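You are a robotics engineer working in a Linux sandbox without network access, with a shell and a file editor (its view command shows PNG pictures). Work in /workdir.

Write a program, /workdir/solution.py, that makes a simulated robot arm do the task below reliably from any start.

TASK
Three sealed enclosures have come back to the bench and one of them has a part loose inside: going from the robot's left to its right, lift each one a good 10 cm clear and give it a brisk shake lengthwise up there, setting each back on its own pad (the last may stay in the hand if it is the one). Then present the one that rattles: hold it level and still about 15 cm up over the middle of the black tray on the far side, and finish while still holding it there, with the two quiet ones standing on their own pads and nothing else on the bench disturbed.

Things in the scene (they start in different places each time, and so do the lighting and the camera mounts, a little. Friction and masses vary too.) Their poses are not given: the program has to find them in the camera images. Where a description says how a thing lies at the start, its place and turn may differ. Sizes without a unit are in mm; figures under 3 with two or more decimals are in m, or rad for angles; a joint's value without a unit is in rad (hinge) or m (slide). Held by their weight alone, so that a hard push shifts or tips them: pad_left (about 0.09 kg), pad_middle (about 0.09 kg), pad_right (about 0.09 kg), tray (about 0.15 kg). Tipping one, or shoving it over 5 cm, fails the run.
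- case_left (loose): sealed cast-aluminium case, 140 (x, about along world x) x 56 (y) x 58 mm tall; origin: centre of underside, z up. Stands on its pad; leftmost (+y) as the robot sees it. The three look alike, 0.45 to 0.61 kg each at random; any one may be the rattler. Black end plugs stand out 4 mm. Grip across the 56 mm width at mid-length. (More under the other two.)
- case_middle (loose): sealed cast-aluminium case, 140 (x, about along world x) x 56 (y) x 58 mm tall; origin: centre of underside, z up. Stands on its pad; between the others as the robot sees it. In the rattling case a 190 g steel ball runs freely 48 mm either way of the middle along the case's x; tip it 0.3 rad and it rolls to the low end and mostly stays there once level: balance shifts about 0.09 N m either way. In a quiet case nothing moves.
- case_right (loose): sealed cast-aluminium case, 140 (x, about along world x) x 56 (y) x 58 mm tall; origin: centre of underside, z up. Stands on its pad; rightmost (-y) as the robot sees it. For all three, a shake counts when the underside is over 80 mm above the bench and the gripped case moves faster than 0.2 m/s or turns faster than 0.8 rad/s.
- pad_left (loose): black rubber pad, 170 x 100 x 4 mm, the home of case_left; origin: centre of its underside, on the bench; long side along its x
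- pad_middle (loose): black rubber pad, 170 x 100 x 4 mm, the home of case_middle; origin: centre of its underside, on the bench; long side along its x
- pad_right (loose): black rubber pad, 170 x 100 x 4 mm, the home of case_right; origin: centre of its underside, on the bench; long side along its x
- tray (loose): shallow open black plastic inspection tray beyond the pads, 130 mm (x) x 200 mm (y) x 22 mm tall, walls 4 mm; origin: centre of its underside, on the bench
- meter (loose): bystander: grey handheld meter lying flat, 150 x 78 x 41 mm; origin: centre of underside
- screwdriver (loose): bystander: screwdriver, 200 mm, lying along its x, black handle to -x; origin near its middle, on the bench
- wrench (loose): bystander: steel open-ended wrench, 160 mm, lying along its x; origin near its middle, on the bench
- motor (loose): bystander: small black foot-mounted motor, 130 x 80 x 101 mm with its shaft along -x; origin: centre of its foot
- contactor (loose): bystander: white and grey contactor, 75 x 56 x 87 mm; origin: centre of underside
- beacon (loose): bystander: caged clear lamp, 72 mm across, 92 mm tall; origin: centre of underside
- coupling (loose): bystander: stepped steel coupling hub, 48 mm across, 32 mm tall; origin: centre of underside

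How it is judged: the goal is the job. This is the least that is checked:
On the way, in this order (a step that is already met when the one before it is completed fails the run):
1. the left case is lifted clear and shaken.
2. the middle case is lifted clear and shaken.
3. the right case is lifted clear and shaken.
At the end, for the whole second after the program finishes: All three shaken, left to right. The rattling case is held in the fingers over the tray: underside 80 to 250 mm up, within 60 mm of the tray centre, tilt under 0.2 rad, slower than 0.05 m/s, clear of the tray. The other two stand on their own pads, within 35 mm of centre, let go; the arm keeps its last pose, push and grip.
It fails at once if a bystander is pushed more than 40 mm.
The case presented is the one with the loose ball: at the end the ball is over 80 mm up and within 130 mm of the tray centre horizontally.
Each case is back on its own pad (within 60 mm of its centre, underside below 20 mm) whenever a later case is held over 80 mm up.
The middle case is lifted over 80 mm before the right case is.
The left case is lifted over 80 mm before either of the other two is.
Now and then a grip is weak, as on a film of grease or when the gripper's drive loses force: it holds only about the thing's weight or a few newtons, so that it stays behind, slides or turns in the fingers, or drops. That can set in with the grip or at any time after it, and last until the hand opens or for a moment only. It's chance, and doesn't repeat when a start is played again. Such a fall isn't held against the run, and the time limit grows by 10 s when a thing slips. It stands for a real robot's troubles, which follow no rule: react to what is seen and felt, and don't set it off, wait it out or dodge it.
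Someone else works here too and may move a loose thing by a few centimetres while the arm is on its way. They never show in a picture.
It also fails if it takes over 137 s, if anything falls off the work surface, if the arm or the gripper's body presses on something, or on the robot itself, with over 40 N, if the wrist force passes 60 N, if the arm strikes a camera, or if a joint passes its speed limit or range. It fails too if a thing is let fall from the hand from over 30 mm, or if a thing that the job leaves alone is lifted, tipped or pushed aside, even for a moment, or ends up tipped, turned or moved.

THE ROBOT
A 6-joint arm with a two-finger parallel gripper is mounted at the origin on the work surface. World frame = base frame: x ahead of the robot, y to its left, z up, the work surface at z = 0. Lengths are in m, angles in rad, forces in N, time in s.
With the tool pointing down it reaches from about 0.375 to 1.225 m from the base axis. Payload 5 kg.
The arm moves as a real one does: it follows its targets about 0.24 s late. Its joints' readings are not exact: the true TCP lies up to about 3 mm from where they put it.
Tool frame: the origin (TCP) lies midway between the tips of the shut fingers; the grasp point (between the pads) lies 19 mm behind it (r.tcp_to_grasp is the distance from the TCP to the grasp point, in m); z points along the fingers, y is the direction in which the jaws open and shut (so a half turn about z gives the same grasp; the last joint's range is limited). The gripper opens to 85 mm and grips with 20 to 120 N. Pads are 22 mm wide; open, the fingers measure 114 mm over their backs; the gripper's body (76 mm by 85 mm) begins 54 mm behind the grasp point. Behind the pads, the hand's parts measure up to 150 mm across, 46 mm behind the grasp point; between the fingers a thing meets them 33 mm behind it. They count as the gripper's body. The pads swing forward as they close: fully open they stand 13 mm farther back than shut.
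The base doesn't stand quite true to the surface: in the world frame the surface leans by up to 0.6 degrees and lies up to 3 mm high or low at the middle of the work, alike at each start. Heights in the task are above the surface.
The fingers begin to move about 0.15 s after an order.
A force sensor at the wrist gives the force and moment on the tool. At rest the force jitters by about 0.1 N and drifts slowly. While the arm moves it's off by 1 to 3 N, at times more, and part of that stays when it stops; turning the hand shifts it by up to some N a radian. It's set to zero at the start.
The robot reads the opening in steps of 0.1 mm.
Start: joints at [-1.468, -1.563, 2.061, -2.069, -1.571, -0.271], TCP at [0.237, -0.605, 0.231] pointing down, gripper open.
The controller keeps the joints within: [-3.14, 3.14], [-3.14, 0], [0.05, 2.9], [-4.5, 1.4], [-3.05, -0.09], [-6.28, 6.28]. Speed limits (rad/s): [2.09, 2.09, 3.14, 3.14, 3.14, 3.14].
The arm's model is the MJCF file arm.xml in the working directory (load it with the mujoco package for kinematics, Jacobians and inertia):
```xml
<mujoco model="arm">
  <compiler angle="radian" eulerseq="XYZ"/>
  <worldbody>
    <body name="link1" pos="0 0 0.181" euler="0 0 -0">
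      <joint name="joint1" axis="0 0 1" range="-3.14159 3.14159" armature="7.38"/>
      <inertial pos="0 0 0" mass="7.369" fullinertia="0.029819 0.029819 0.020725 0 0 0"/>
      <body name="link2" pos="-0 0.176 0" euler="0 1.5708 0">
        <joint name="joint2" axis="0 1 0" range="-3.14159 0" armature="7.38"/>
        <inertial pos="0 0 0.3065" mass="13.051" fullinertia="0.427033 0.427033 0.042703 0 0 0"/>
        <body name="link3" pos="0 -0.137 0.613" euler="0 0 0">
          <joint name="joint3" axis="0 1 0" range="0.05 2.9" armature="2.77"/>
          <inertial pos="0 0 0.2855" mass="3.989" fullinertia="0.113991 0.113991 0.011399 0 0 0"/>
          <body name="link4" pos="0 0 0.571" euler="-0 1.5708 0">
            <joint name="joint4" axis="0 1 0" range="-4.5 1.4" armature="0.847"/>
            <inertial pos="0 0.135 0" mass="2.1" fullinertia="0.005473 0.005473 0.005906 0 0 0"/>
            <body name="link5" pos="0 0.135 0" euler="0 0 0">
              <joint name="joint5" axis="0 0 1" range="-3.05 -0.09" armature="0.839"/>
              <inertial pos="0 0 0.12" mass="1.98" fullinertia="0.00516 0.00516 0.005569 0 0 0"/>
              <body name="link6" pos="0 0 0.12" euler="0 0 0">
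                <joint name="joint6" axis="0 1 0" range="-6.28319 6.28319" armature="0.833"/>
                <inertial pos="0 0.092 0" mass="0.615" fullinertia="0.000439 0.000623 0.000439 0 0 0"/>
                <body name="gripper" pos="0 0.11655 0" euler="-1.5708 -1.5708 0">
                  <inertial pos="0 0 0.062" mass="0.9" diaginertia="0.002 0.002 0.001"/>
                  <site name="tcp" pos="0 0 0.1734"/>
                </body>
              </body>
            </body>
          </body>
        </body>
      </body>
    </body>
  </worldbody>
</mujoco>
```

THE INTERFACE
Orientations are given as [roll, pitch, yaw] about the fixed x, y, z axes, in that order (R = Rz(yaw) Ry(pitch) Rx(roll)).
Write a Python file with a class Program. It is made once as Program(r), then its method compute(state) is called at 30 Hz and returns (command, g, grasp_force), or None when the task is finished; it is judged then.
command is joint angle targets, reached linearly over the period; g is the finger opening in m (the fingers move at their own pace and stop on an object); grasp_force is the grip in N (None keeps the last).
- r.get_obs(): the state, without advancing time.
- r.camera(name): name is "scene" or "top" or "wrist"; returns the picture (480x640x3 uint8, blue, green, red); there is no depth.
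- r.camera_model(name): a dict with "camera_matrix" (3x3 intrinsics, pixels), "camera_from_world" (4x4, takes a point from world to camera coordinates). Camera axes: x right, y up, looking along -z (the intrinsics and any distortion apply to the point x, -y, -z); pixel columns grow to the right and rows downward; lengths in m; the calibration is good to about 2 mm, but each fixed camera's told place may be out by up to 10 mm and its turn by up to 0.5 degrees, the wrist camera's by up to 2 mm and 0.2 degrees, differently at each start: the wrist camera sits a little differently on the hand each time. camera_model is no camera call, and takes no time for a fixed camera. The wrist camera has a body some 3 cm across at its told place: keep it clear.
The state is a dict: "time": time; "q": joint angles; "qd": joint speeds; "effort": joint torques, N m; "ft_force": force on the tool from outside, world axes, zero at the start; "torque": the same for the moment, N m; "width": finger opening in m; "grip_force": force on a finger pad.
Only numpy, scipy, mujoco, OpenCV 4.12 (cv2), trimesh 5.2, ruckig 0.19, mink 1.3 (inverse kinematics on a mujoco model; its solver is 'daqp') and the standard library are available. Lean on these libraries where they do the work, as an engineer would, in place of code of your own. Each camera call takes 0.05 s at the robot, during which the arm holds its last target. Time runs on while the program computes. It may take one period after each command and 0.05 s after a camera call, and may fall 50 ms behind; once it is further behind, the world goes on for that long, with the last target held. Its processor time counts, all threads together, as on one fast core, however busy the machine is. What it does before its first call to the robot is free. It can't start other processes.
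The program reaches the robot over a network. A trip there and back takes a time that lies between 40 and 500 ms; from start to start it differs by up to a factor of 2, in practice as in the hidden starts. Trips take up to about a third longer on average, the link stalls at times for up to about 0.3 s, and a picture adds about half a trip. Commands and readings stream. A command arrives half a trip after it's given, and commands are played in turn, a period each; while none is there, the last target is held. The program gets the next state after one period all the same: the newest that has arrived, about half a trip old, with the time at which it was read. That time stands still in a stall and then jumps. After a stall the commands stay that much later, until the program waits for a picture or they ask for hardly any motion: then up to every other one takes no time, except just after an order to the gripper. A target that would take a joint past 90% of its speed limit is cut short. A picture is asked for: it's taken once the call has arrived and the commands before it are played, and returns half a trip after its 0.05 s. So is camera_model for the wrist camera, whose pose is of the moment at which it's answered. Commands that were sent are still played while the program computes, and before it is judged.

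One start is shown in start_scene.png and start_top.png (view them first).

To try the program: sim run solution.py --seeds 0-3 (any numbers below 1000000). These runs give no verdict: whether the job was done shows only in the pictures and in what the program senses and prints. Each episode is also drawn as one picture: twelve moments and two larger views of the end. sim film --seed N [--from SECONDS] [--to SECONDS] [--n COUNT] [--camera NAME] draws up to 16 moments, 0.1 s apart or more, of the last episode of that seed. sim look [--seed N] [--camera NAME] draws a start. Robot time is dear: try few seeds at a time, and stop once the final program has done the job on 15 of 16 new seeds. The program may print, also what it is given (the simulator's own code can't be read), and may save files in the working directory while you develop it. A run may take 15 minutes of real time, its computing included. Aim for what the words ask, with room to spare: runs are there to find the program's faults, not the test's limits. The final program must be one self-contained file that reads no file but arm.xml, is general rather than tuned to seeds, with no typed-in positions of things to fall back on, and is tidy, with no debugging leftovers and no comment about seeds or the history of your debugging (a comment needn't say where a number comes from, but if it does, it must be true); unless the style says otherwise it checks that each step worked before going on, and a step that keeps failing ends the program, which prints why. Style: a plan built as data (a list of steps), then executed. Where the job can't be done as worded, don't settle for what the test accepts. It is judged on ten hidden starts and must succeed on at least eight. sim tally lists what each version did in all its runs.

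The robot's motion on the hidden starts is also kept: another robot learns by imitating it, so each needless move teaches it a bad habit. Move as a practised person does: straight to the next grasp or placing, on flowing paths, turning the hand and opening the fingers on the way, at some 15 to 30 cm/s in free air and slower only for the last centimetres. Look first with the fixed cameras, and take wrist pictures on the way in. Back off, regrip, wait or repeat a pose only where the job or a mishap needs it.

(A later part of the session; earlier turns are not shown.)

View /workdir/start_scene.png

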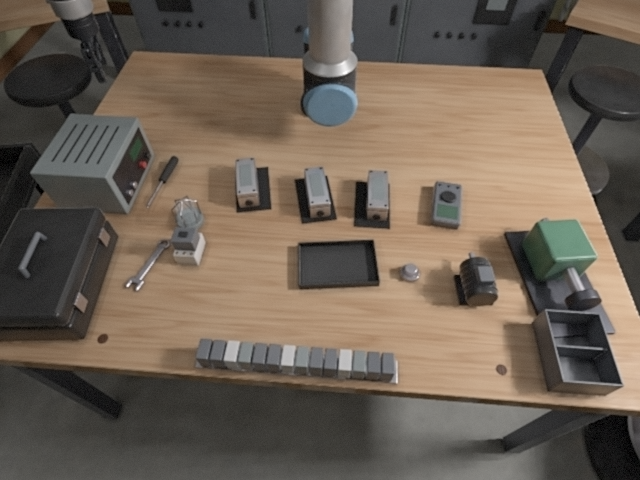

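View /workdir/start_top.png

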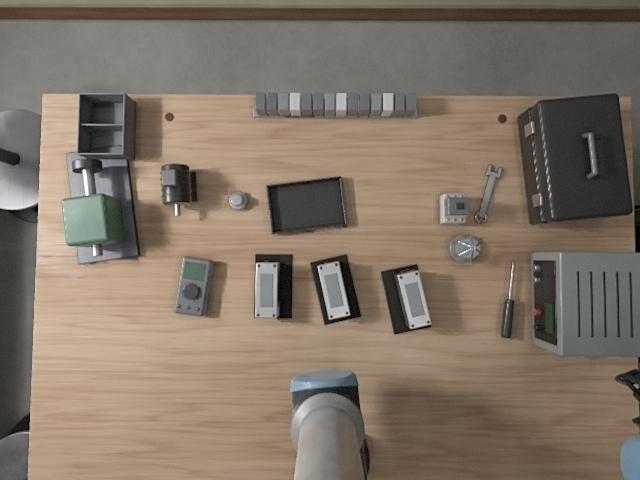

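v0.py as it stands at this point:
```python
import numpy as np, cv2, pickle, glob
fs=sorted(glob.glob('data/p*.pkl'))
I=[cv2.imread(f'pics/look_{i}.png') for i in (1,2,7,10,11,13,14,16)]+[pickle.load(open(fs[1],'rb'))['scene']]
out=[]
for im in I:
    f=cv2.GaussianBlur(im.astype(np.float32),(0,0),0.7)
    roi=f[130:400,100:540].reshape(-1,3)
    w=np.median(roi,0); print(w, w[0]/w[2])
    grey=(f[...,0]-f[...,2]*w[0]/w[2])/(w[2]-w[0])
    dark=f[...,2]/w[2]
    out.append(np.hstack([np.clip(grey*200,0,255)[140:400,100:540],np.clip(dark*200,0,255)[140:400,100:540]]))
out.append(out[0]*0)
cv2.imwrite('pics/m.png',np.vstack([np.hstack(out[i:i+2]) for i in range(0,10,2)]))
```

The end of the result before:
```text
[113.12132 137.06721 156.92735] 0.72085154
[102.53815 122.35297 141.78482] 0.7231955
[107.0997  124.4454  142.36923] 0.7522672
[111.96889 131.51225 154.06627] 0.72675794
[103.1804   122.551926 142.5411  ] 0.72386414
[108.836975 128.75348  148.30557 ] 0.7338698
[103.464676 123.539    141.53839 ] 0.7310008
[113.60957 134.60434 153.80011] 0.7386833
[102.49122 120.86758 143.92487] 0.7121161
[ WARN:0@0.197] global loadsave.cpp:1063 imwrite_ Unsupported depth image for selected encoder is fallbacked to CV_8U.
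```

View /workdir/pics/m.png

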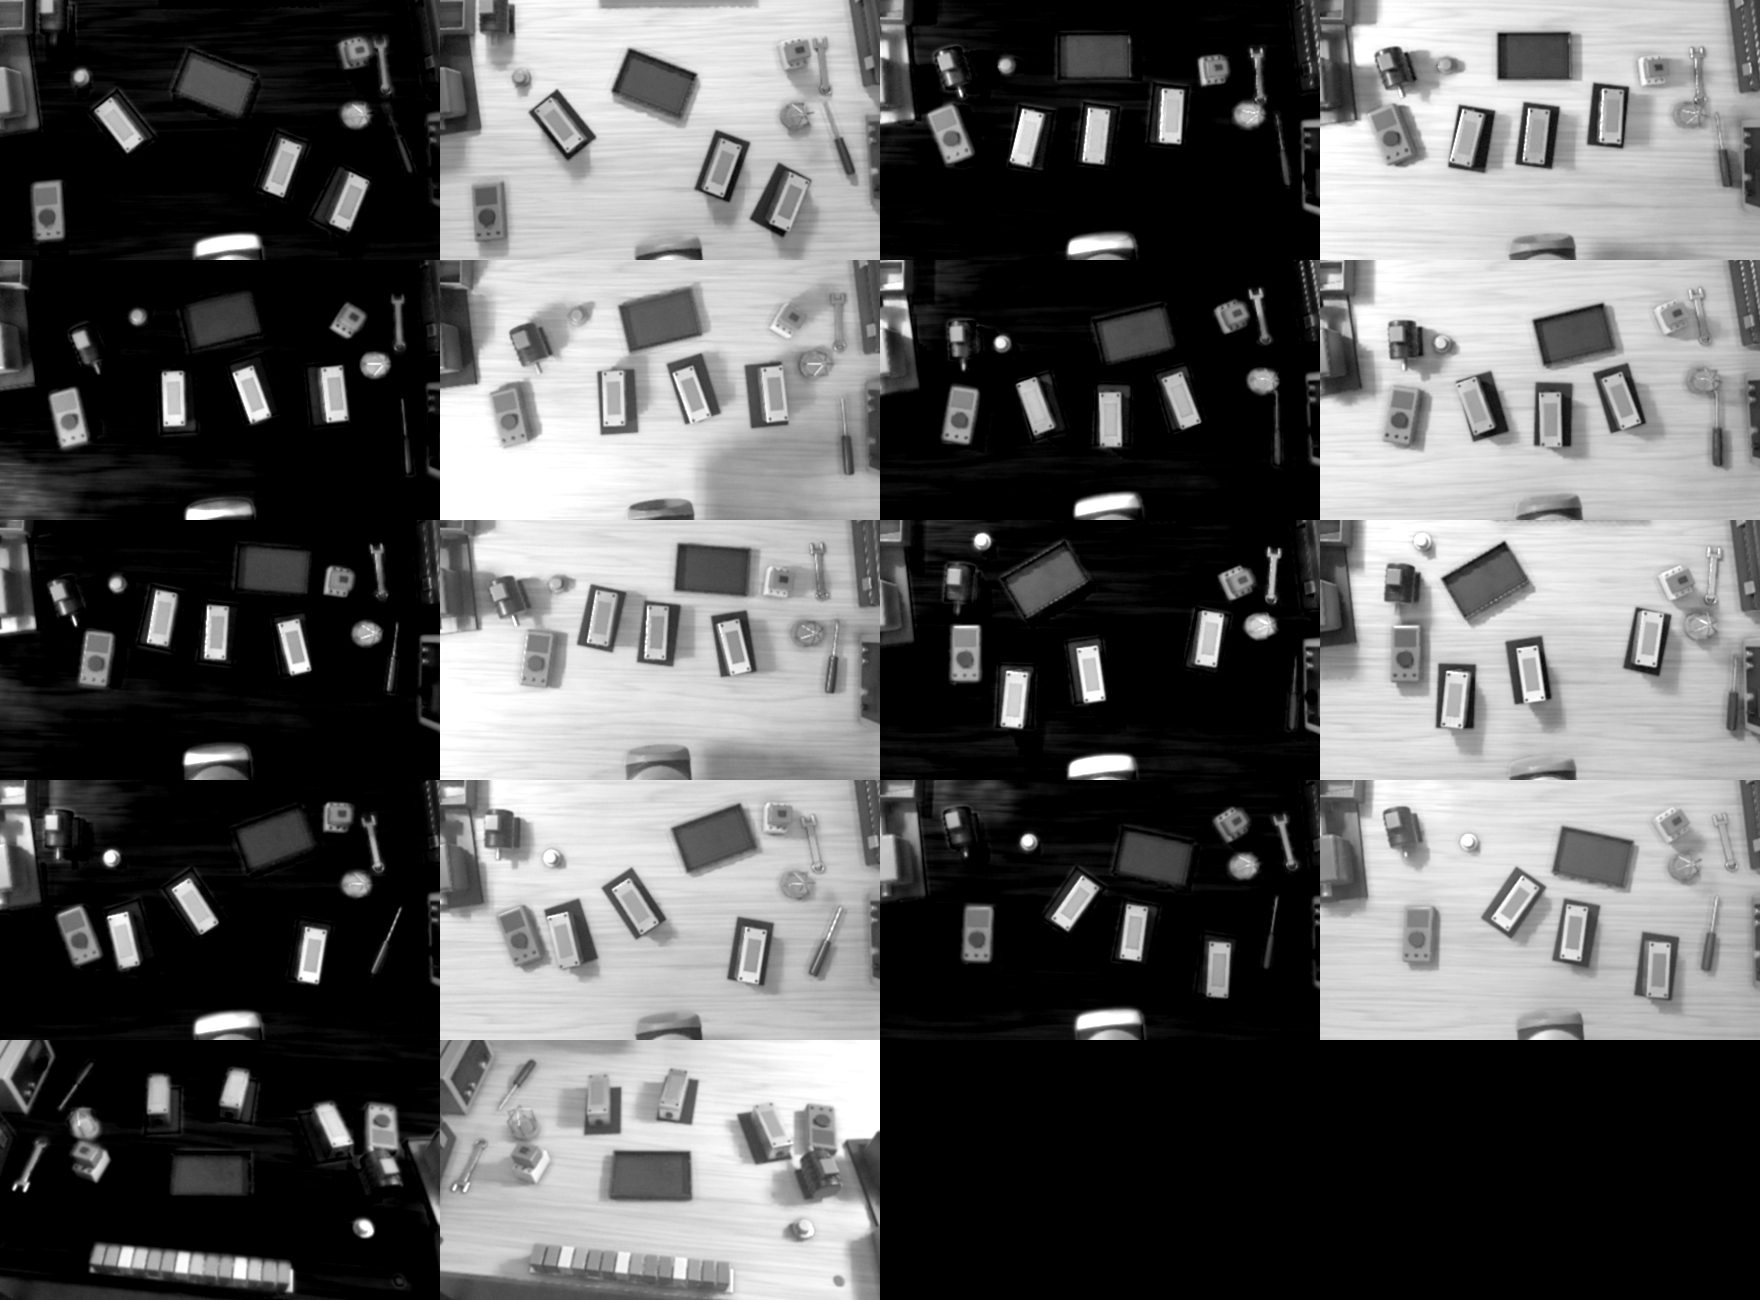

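```bash
cd /workdir; cat > exp1.py <<'E'
import numpy as np, cv2, mujoco, mink, pickle, time
from scipy.spatial.transform import Rotation
cv2.setNumThreads(1)
DT=1/30
def project(cam,P):
    K,T=cam; p=P@T[:3,:3].T+T[:3,3]; p=p*[1,-1,-1]; p=p@K.T; return p[...,:2]/p[...,2:]
def rectify(img,cam,c,half,z,res):
    n=(np.array(half)/res).astype(int); o=np.array(c)-n*res
    src=np.float32([[0,0],[100,0],[100,100],[0,100]])
    H=cv2.getPerspectiveTransform(src,project(cam,np.c_[o+src*res,np.full(4,z)]).astype(np.float32))
    return cv2.warpPerspective(img,H,tuple(2*n+1),flags=cv2.INTER_LINEAR|cv2.WARP_INVERSE_MAP),o
def match(ev,cam,size,z,c,half,yaws,res,n=1,ring=0.012):
    R=int(np.hypot(size[0]/2+ring,size[1]/2+ring)/res)+1
    im,o=rectify(ev,cam,c,np.array(half)+R*res,z,res)
    g=np.arange(-R,R+1)*res; X,Y=np.meshgrid(g,g); S=[]
    for a in yaws:
        d=np.maximum(abs(X*np.cos(a)+Y*np.sin(a))-size[0]/2,abs(-X*np.sin(a)+Y*np.cos(a))-size[1]/2)
        i=np.clip(.5-d/res,0,1); ou=np.clip(.5-(d-ring)/res,0,1)-i
        S.append(cv2.matchTemplate(im,np.float32(i/i.sum()-ou/ou.sum())/2,cv2.TM_CCORR))
    S=np.array(S); out=[]
    for _ in range(n):
        k,v,u=np.unravel_index(S.argmax(),S.shape); out.append((*(o+(np.array([u,v])+R)*res),yaws[k],S[k,v,u]))
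        m=int(.07/res); S[:,max(v-m,0):v+m,max(u-m,0):u+m]=-9
    return np.array(out)
class Program:
    def __init__(s,r):
        s.r=r; s.m=mujoco.MjModel.from_xml_path('arm.xml'); s.cf=mink.Configuration(s.m)
        s.task=mink.FrameTask('tcp','site',1.,1.); s.st=r.get_obs(); s.cf.update(s.st['q'])
        s.g=.085; s.f=80; s.log=[]; s.pics=[]; s.tag=''
        T=s.fk(s.st['q']); s.p=np.r_[T[:3,3]-T[:3,2]*.0187,np.arctan2(T[1,0],T[0,0]),0]
        s.gen=s.run()
    def fk(s,q):
        d=mujoco.MjData(s.m); d.qpos[:]=q; mujoco.mj_kinematics(s.m,d); T=np.eye(4);T[:3,:3]=d.site_xmat[0].reshape(3,3);T[:3,3]=d.site_xpos[0]; return T
    def cmd(s,p):
        s.p=p; R=Rotation.from_euler('xyz',[np.pi,p[4],p[3]]).as_matrix()
        s.task.set_target(mink.SE3.from_rotation_and_translation(mink.SO3.from_matrix(R),p[:3]+R[:,2]*.0187))
        for _ in range(2): s.cf.integrate_inplace(mink.solve_ik(s.cf,[s.task],1.,'daqp',1e-9),1.)
        return s.cf.q.copy(),s.g,s.f
    def move(s,p,T):
        a=s.p.copy(); n=int(T*30)
        for i in range(1,n+1):
            u=i/n; yield s.cmd(a+(np.array(p)-a)*u**3*(10-15*u+6*u*u))
    def wait(s,T):
        for i in range(int(T*30)): yield s.cmd(s.p)
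    def pic(s,n):
        im=s.r.camera(n); st=s.r.get_obs()
        cam=(s.K,np.linalg.inv(s.fk(st['q'])@s.he)) if n=='wrist' else tuple(s.r.camera_model(n)[k] for k in('camera_matrix','camera_from_world'))
        s.pics.append((n,s.tag,im,cam,st,s.p.copy())); return im,cam
    def grey(s,im):
        f=cv2.GaussianBlur(im.astype(np.float32),(0,0),.7); w=s.w
        return np.clip(((f[...,0]-f[...,2]*w[0]/w[2])/(w[2]-w[0])-.4)*4,-1,1).astype(np.float32)
    def run(s):
        wm=s.r.camera_model('wrist'); s.K=wm['camera_matrix']; s.he=np.linalg.inv(s.fk(s.st['q']))@np.linalg.inv(wm['camera_from_world'])
        im,cam=s.pic('top'); s.w=np.median(im[130:400,100:540].reshape(-1,3),0); s.pic('scene')
        t=time.process_time()
        C=match(s.grey(im),cam,(.14,.056),.062,(.6,0),(.25,.5),np.arange(-1,1.01,.1),.004,5); print(C,time.process_time()-t)
        C=C[:3]; C=C[np.argsort(-C[:,1])]
        for i,c in enumerate(C):
            s.tag='go'
            if i==0: yield from s.move([c[0],c[1],.24,c[2],0],3.5)
            yield from s.move([c[0],c[1],.125,c[2],0],1.2); yield from s.wait(.5)
            im,cam=s.pic('wrist')
            c=match(s.grey(im),cam,(.14,.056),.062,c[:2],(.05,.05),c[2]+np.arange(-.2,.21,.02),.002)[0]; print(c)
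            yield from s.move([c[0],c[1],.11,c[2],0],.5)
            yield from s.move([c[0],c[1],.041,c[2],0],1.)
            s.tag='close'; s.g=0; yield from s.wait(1.3); s.pic('wrist')
            s.tag='lift'; yield from s.move([c[0],c[1],.165,c[2],0],1.); yield from s.wait(.8); s.pic('wrist')
            s.tag='shake'; a=s.p.copy(); f=[2,1.6,2.5][i]; n=int(4/f*30); A=[.03,.04,.025][i]
            for k in range(1,n+1):
                t=k*DT; e=np.clip(min(t,n*DT-t)*f/.75,0,1); e=e*e*(3-2*e); d=A*e*np.sin(2*np.pi*f*t)
                yield s.cmd(a+[d*np.cos(a[3]),d*np.sin(a[3]),0,0,0])
            yield from s.wait(.8)
            s.tag='tip'
            for p,T in((.35,.5),(0,.5),(-.35,.5),(0,.5)):
                yield from s.move(np.r_[a[:4],p],T); yield from s.wait(.7)
            s.pic('wrist'); s.pic('scene')
            s.tag='down'; yield from s.move([c[0],c[1],.043,c[2],0],1.); yield from s.move([c[0],c[1],.040,c[2],0],.7); yield from s.wait(.5)
            s.tag='open'; s.g=.085; yield from s.wait(.7)
            yield from s.move([c[0],c[1],.125,c[2],0],.8)
        pickle.dump((s.log,s.pics,s.he),open('/workdir/data/e%d.pkl'%time.time_ns(),'wb'))
    def compute(s,st):
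        s.st=st; c=next(s.gen,None); s.log.append((s.tag,st,c,s.p.copy())); return c
E
sim run exp1.py --seeds 0
```

```text
seed 0: stopped at 22.32 s: the force at the wrist passed 60 N (22.32 s)
  peaks (forces smoothed over 0.04 s; joint_speed as a share of its limit): {'wrist_N': 70.76, 'joint_speed': 0.59}
  printed:
    [[ 4.76000000e-01 -1.52000000e-01  2.00000000e-01  7.58765221e-01]
     [ 5.36000000e-01  3.16000000e-01  3.00000000e-01  7.50471115e-01]
     [ 4.32000000e-01  5.60000000e-02 -1.00000000e-01  7.45506406e-01]
     [ 5.08000000e-01  4.60000000e-01 -2.22044605e-16  5.18886268e-01]
     [ 5.80000000e-01 -3.32000000e-01 -1.00000000e+00  3.98243099e-01]] 0.036362856000000054
    [0.526      0.314      0.32       0.88932657]
seed 0 drawn, picture: /workdir/pics/film_3_0.png
1 run
```

View /workdir/pics/film_3_0.png

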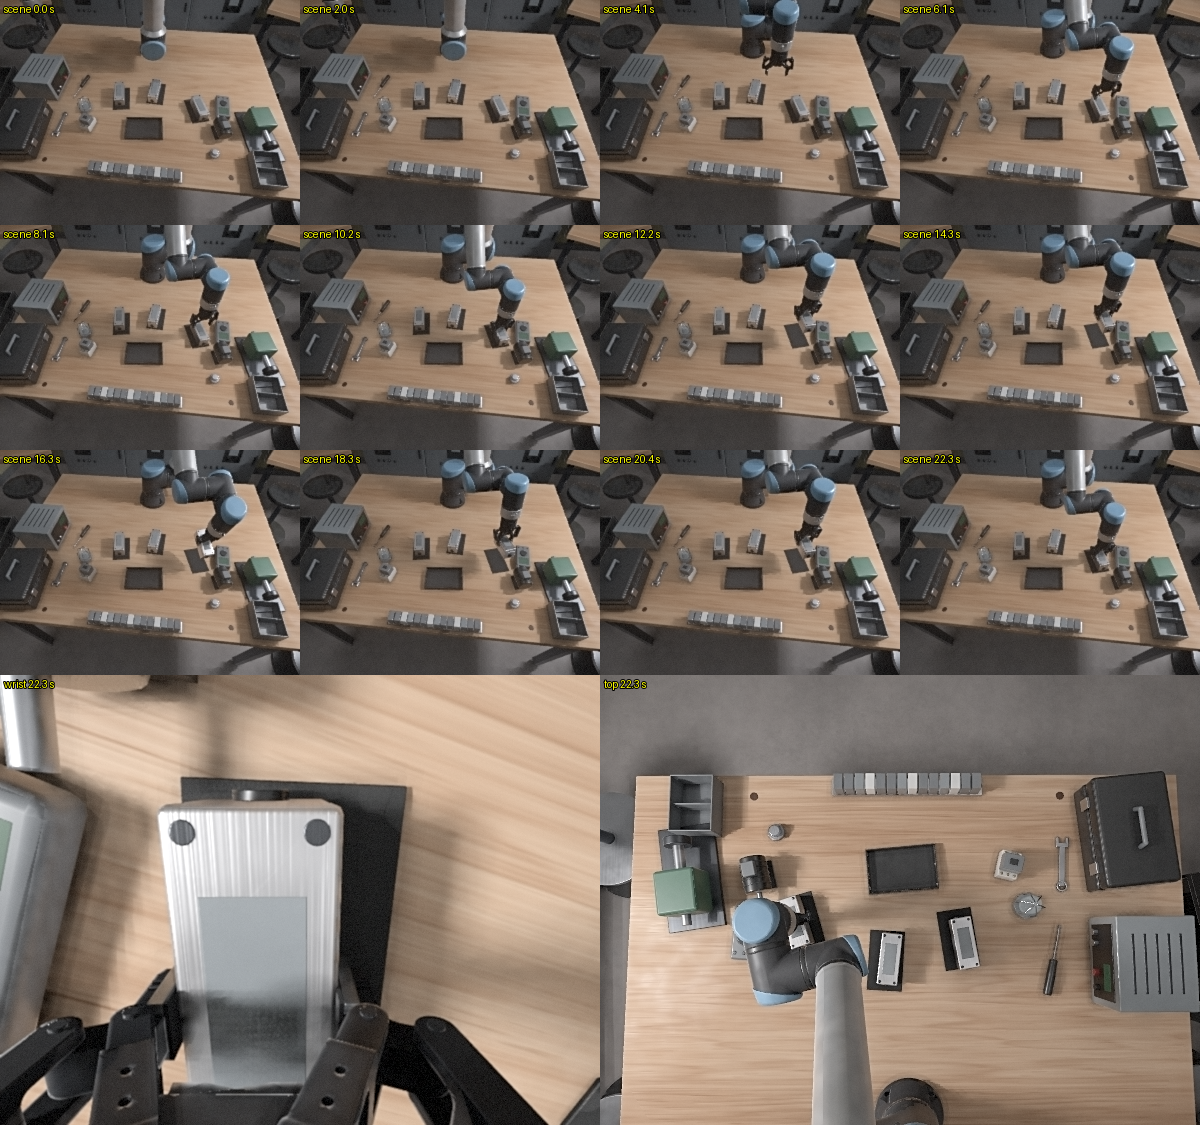

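```bash
cd /workdir; python - <<'E'
s=open('exp1.py').read()
s=s.replace("yield from s.move([c[0],c[1],.043,c[2],0],1.); yield from s.move([c[0],c[1],.040,c[2],0],.7); yield from s.wait(.5)",
"""s.save(); f0=s.st['ft_force'][2]; yield from s.move([c[0],c[1],.046,c[2],0],1.); yield from s.wait(.5)
            s.tag='creep'
            while s.st['ft_force'][2]-f0<4 and s.p[2]>.038: yield s.cmd(s.p-[0,0,.00003,0,0])
            print('touch',s.p[2]); yield from s.wait(.6); s.save()""")
s=s.replace("        pickle.dump((s.log,s.pics,s.he),open('/workdir/data/e%d.pkl'%time.time_ns(),'wb'))","        s.save()\n    def save(s): pickle.dump((s.log,s.pics,s.he),open('/workdir/data/e0.pkl','wb'))")
open('exp1.py','w').write(s)
E
sim run exp1.py --seeds 0
cat > plot.py <<'E'
import numpy as np, cv2
def plot(t,rows,fn,marks=(),W=1800,H=170):
    out=[]
    for name,Y in rows:
        Y=np.array(Y).reshape(len(t),-1); im=np.full((H,W,3),255,np.uint8); lo,hi=np.nanmin(Y),np.nanmax(Y)+1e-9
        X=(t-t[0])/(t[-1]-t[0])*(W-1)
        for s in range(int(t[0])+1,int(t[-1])+1):
            x=int((s-t[0])/(t[-1]-t[0])*W); cv2.line(im,(x,0),(x,H),(225,225,225)); cv2.putText(im,str(s),(x,H-3),0,.35,(0,0,0))
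        y0=int(H-8-(0-lo)/(hi-lo)*(H-16)); cv2.line(im,(0,y0),(W,y0),(200,200,200))
        for k in range(Y.shape[1]):
            cv2.polylines(im,[np.int32(np.c_[X,H-8-(Y[:,k]-lo)/(hi-lo)*(H-16)])],False,[(0,0,220),(0,150,0),(220,0,0),(0,0,0)][k%4],1,cv2.LINE_AA)
        cv2.putText(im,f'{name} [{lo:.4g},{hi:.4g}]',(5,14),0,.5,(0,0,0)); im[-1]=0; out.append(im)
    cv2.imwrite(fn,np.vstack(out))
E
cat > a1.py <<'E'
import numpy as np,pickle,mujoco,cv2,sys
from plot import plot
log,pics,he=pickle.load(open('data/e0.pkl','rb'))
m=mujoco.MjModel.from_xml_path('arm.xml'); d=mujoco.MjData(m)
def fk(q): d.qpos[:]=q; mujoco.mj_kinematics(m,d); return d.site_xpos[0].copy(),d.site_xmat[0].reshape(3,3).copy()
t=np.array([l[1]['time'] for l in log]); tags=np.array([l[0] for l in log])
PR=[fk(l[1]['q']) for l in log]; R=np.array([x[1] for x in PR]); P=np.array([x[0] for x in PR])-R[:,:,2]*.0187
C=np.array([l[3] for l in log]); F=np.array([l[1]['ft_force'] for l in log]); M=np.array([l[1]['torque'] for l in log])
Ft=np.einsum('nij,ni->nj',R,F); Mt=np.einsum('nij,ni->nj',R,M)
w=np.array([l[1]['width'] for l in log]); gf=np.array([l[1]['grip_force'] for l in log])
if __name__=='__main__':
  st=[i for i in range(1,len(t)) if tags[i]=='close' and tags[i-1]!='close']+[len(t)]
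  for k in range(len(st)-1):
    s=slice(st[k],min(st[k]+700,len(t)))
    plot(t[s],[('x',np.c_[C[s,0],P[s,0]]),('z',np.c_[C[s,2],P[s,2]]),('pitch',C[s,4]),('F',Ft[s]),('M',Mt[s]),('w',w[s]),('gf',gf[s])],f'pics/p{k}.png')
  I=[p[2] for p in pics if p[0]=='wrist']
  cv2.imwrite('pics/m.png',np.vstack([np.hstack(I[i:i+4]) for i in range(0,len(I)-3,4)]))
E
python a1.py
```

```text
seed 0: stopped at 33.81 s: the force at the wrist passed 60 N (33.81 s)
  peaks (forces smoothed over 0.04 s; joint_speed as a share of its limit): {'wrist_N': 61.1, 'joint_speed': 0.59}
  printed:
    [[ 4.76000000e-01 -1.52000000e-01  2.00000000e-01  7.58765221e-01]
     [ 5.36000000e-01  3.16000000e-01  3.00000000e-01  7.50471115e-01]
     [ 4.32000000e-01  5.60000000e-02 -1.00000000e-01  7.45506406e-01]
     [ 5.08000000e-01  4.60000000e-01 -2.22044605e-16  5.18886268e-01]
     [ 5.80000000e-01 -3.32000000e-01 -1.00000000e+00  3.98243099e-01]] 0.02751815499999999
    [0.526      0.314      0.32       0.88932657]
    touch 0.04164999999999967
    [ 0.426       0.05       -0.12        0.78522068]
seed 0 drawn, picture: /workdir/pics/film_4_0.png
1 run
```

View /workdir/pics/p0.png

View /workdir/pics/m.png

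View /workdir/pics/film_4_0.png

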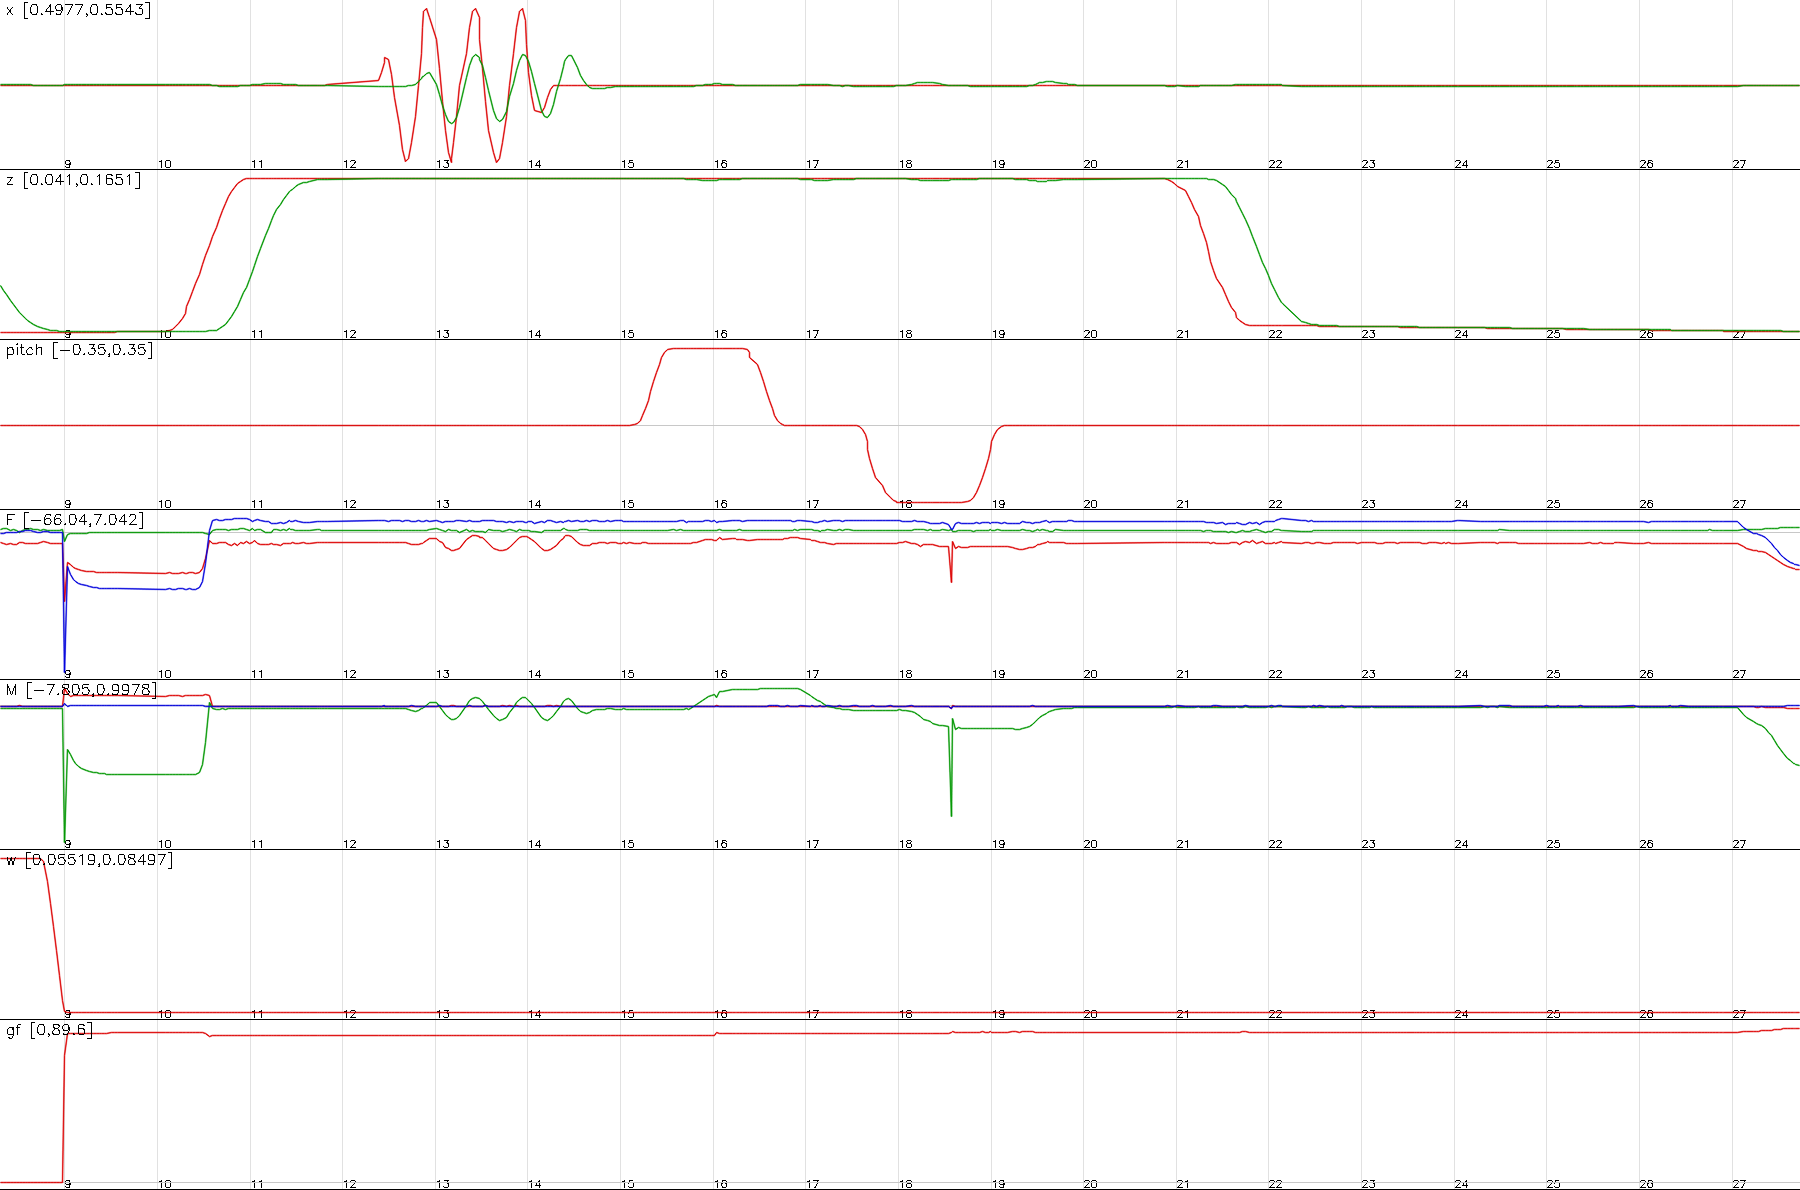

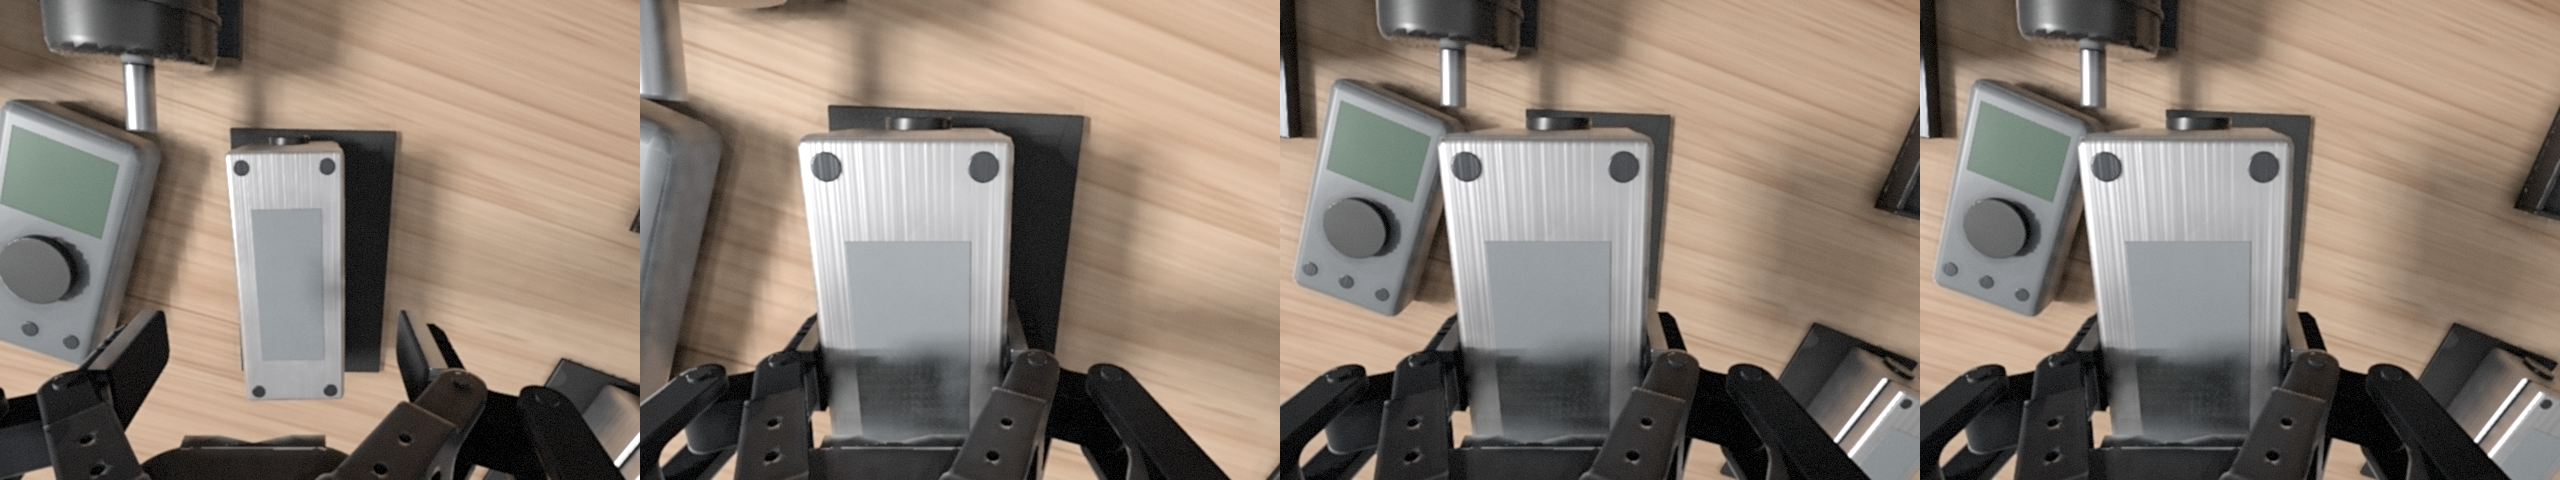

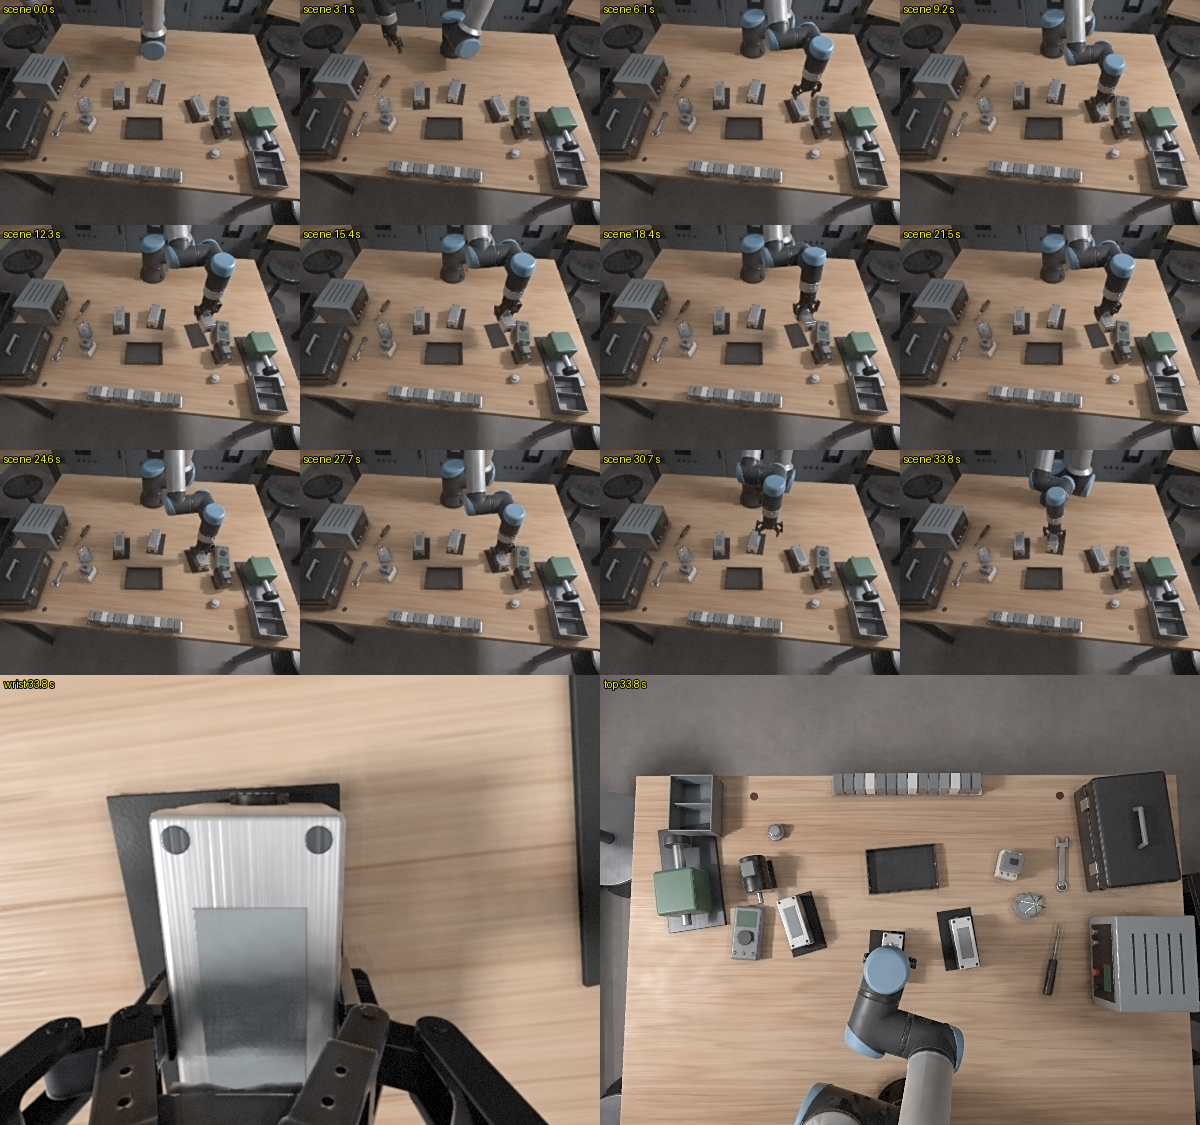

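```bash
cd /workdir; cat > a2.py <<'E'
from a1 import *
from scipy.optimize import least_squares
from scipy.signal import lfilter
np.set_printoptions(precision=4,suppress=True)
n,tag,im,(K,T),st,p=[x for x in pics if x[0]=='wrist'][0]
g=im[...,2]
def blob(u,v,r=12):
    s=g[v-r:v+r+1,u-r:u+r+1].astype(float); m=(s<(s[r,r]+np.percentile(s,75))/2).astype(np.uint8)
    n,l,stt,c=cv2.connectedComponentsWithStats(m); k=l[r,r]; return c[k]+[u-r,v-r],stt[k,4]
def back(uv,z):
    W=np.linalg.inv(T); d=W[:3,:3]@(np.linalg.solve(K,[*uv,1])*[1,-1,-1]); return W[:3,3]+d*(z-W[2,3])/d[2]
c,s=np.cos(p[3]),np.sin(p[3]); Rz=np.array([[c,-s,0],[s,c,0],[0,0,1]])
for uv in((241,167),(327,166),(258,391),(330,389)):
    b,a=blob(*uv); print(b,a,(back(b,.062)-p[:3])@Rz*1000)
for uv in((251,209),(322,209),(261,360),(324,360),(226,152),(343,151),(249,399),(343,398)): print(uv,(back(uv,.062)-p[:3])@Rz*1000)
cv2.imwrite('pics/z.png',cv2.resize(im[110:420,200:420],None,fx=4,fy=4,interpolation=cv2.INTER_NEAREST))
# arm
i0=np.where(tags=='shake')[0][0]; s=slice(i0,i0+85)
print(np.diff(t[s])*30)
tt=np.arange(0,3,.001); cx=np.interp(tt,np.arange(85)/30,C[s,0]-C[i0-1,0])
def sim(x):
    y=cx
    for tau in x[:2]: a=np.exp(-.001/abs(tau)); y=lfilter([1-a],[1,-a],y)
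    return np.interp(t[s]-t[i0]-x[2],tt,y)+x[3]-(P[s,0]-C[i0-1,0])
r=least_squares(sim,[.12,.05,.3,0]); print(r.x,r.fun.std())
s=(t>11.5)&(t<21)
pit=np.arcsin(-R[:,2,0]); k=np.polyfit(np.sin(pit[s]),Mt[s,1],1)
plot(t[s],[('pit',pit[s]),('My',Mt[s,1]),('res',np.clip(Mt[s,1]-3.0*np.sin(pit[s]),-.4,.2)),('Fx',np.clip(Ft[s,0],-9,0)),('Fz',Ft[s,2]),('Mx',Mt[s][:,[0,2]])],'pics/p0.png')
E
python a2.py
```

View /workdir/pics/p0.png

View /workdir/pics/z.png

```text
[241.0302 167.6382] 199 [ 52.301   22.1954 -63.    ]
[327.0602 166.1019] 216 [ 53.0327 -18.5422 -63.    ]
[258.3898 391.3136] 118 [-73.9908  20.0006 -63.    ]
[330.2419 390.0403] 124 [-73.1283 -20.8647 -63.    ]
(251, 209) [ 32.2375  18.5435 -63.    ]
(322, 209) [ 32.2448 -16.1539 -63.    ]
(261, 360) [-53.3357  17.5712 -63.    ]
(324, 360) [-53.3343 -17.2829 -63.    ]
(226, 152) [ 59.5652  28.7883 -63.    ]
(343, 151) [ 60.0388 -25.9699 -63.    ]
(249, 399) [-79.2399  25.6288 -63.    ]
(343, 398) [-78.5534 -28.2015 -63.    ]
[16.248  1.002  0.999  0.249  1.002  0.999  0.999  1.752  0.999  0.999
  1.002  0.999  0.999  1.002  0.999  0.501  0.249  0.999  1.002  2.25
  0.999  0.999  1.002  0.999  0.75   0.     0.75   0.999  1.002  2.25
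  0.999  0.999  1.002  0.999  0.249  0.75   1.002  0.999  1.749  1.002
  0.999  0.999  1.002  1.248  1.002  0.999  0.999  1.002  0.999  0.501
  0.498  1.002  0.999  2.25   0.999  1.002  0.999  0.999  1.002  0.999
  0.999  0.501  0.249  1.002  0.999  2.001  0.999  0.999  0.75   1.002
  0.999  1.251  0.999  0.999  0.501  0.999  1.002  1.749  0.999  1.002
  0.498  1.002  0.999  1.5  ]
[ 0.2166 -0.018   0.3913 -0.0004] 0.004795035981968483
```

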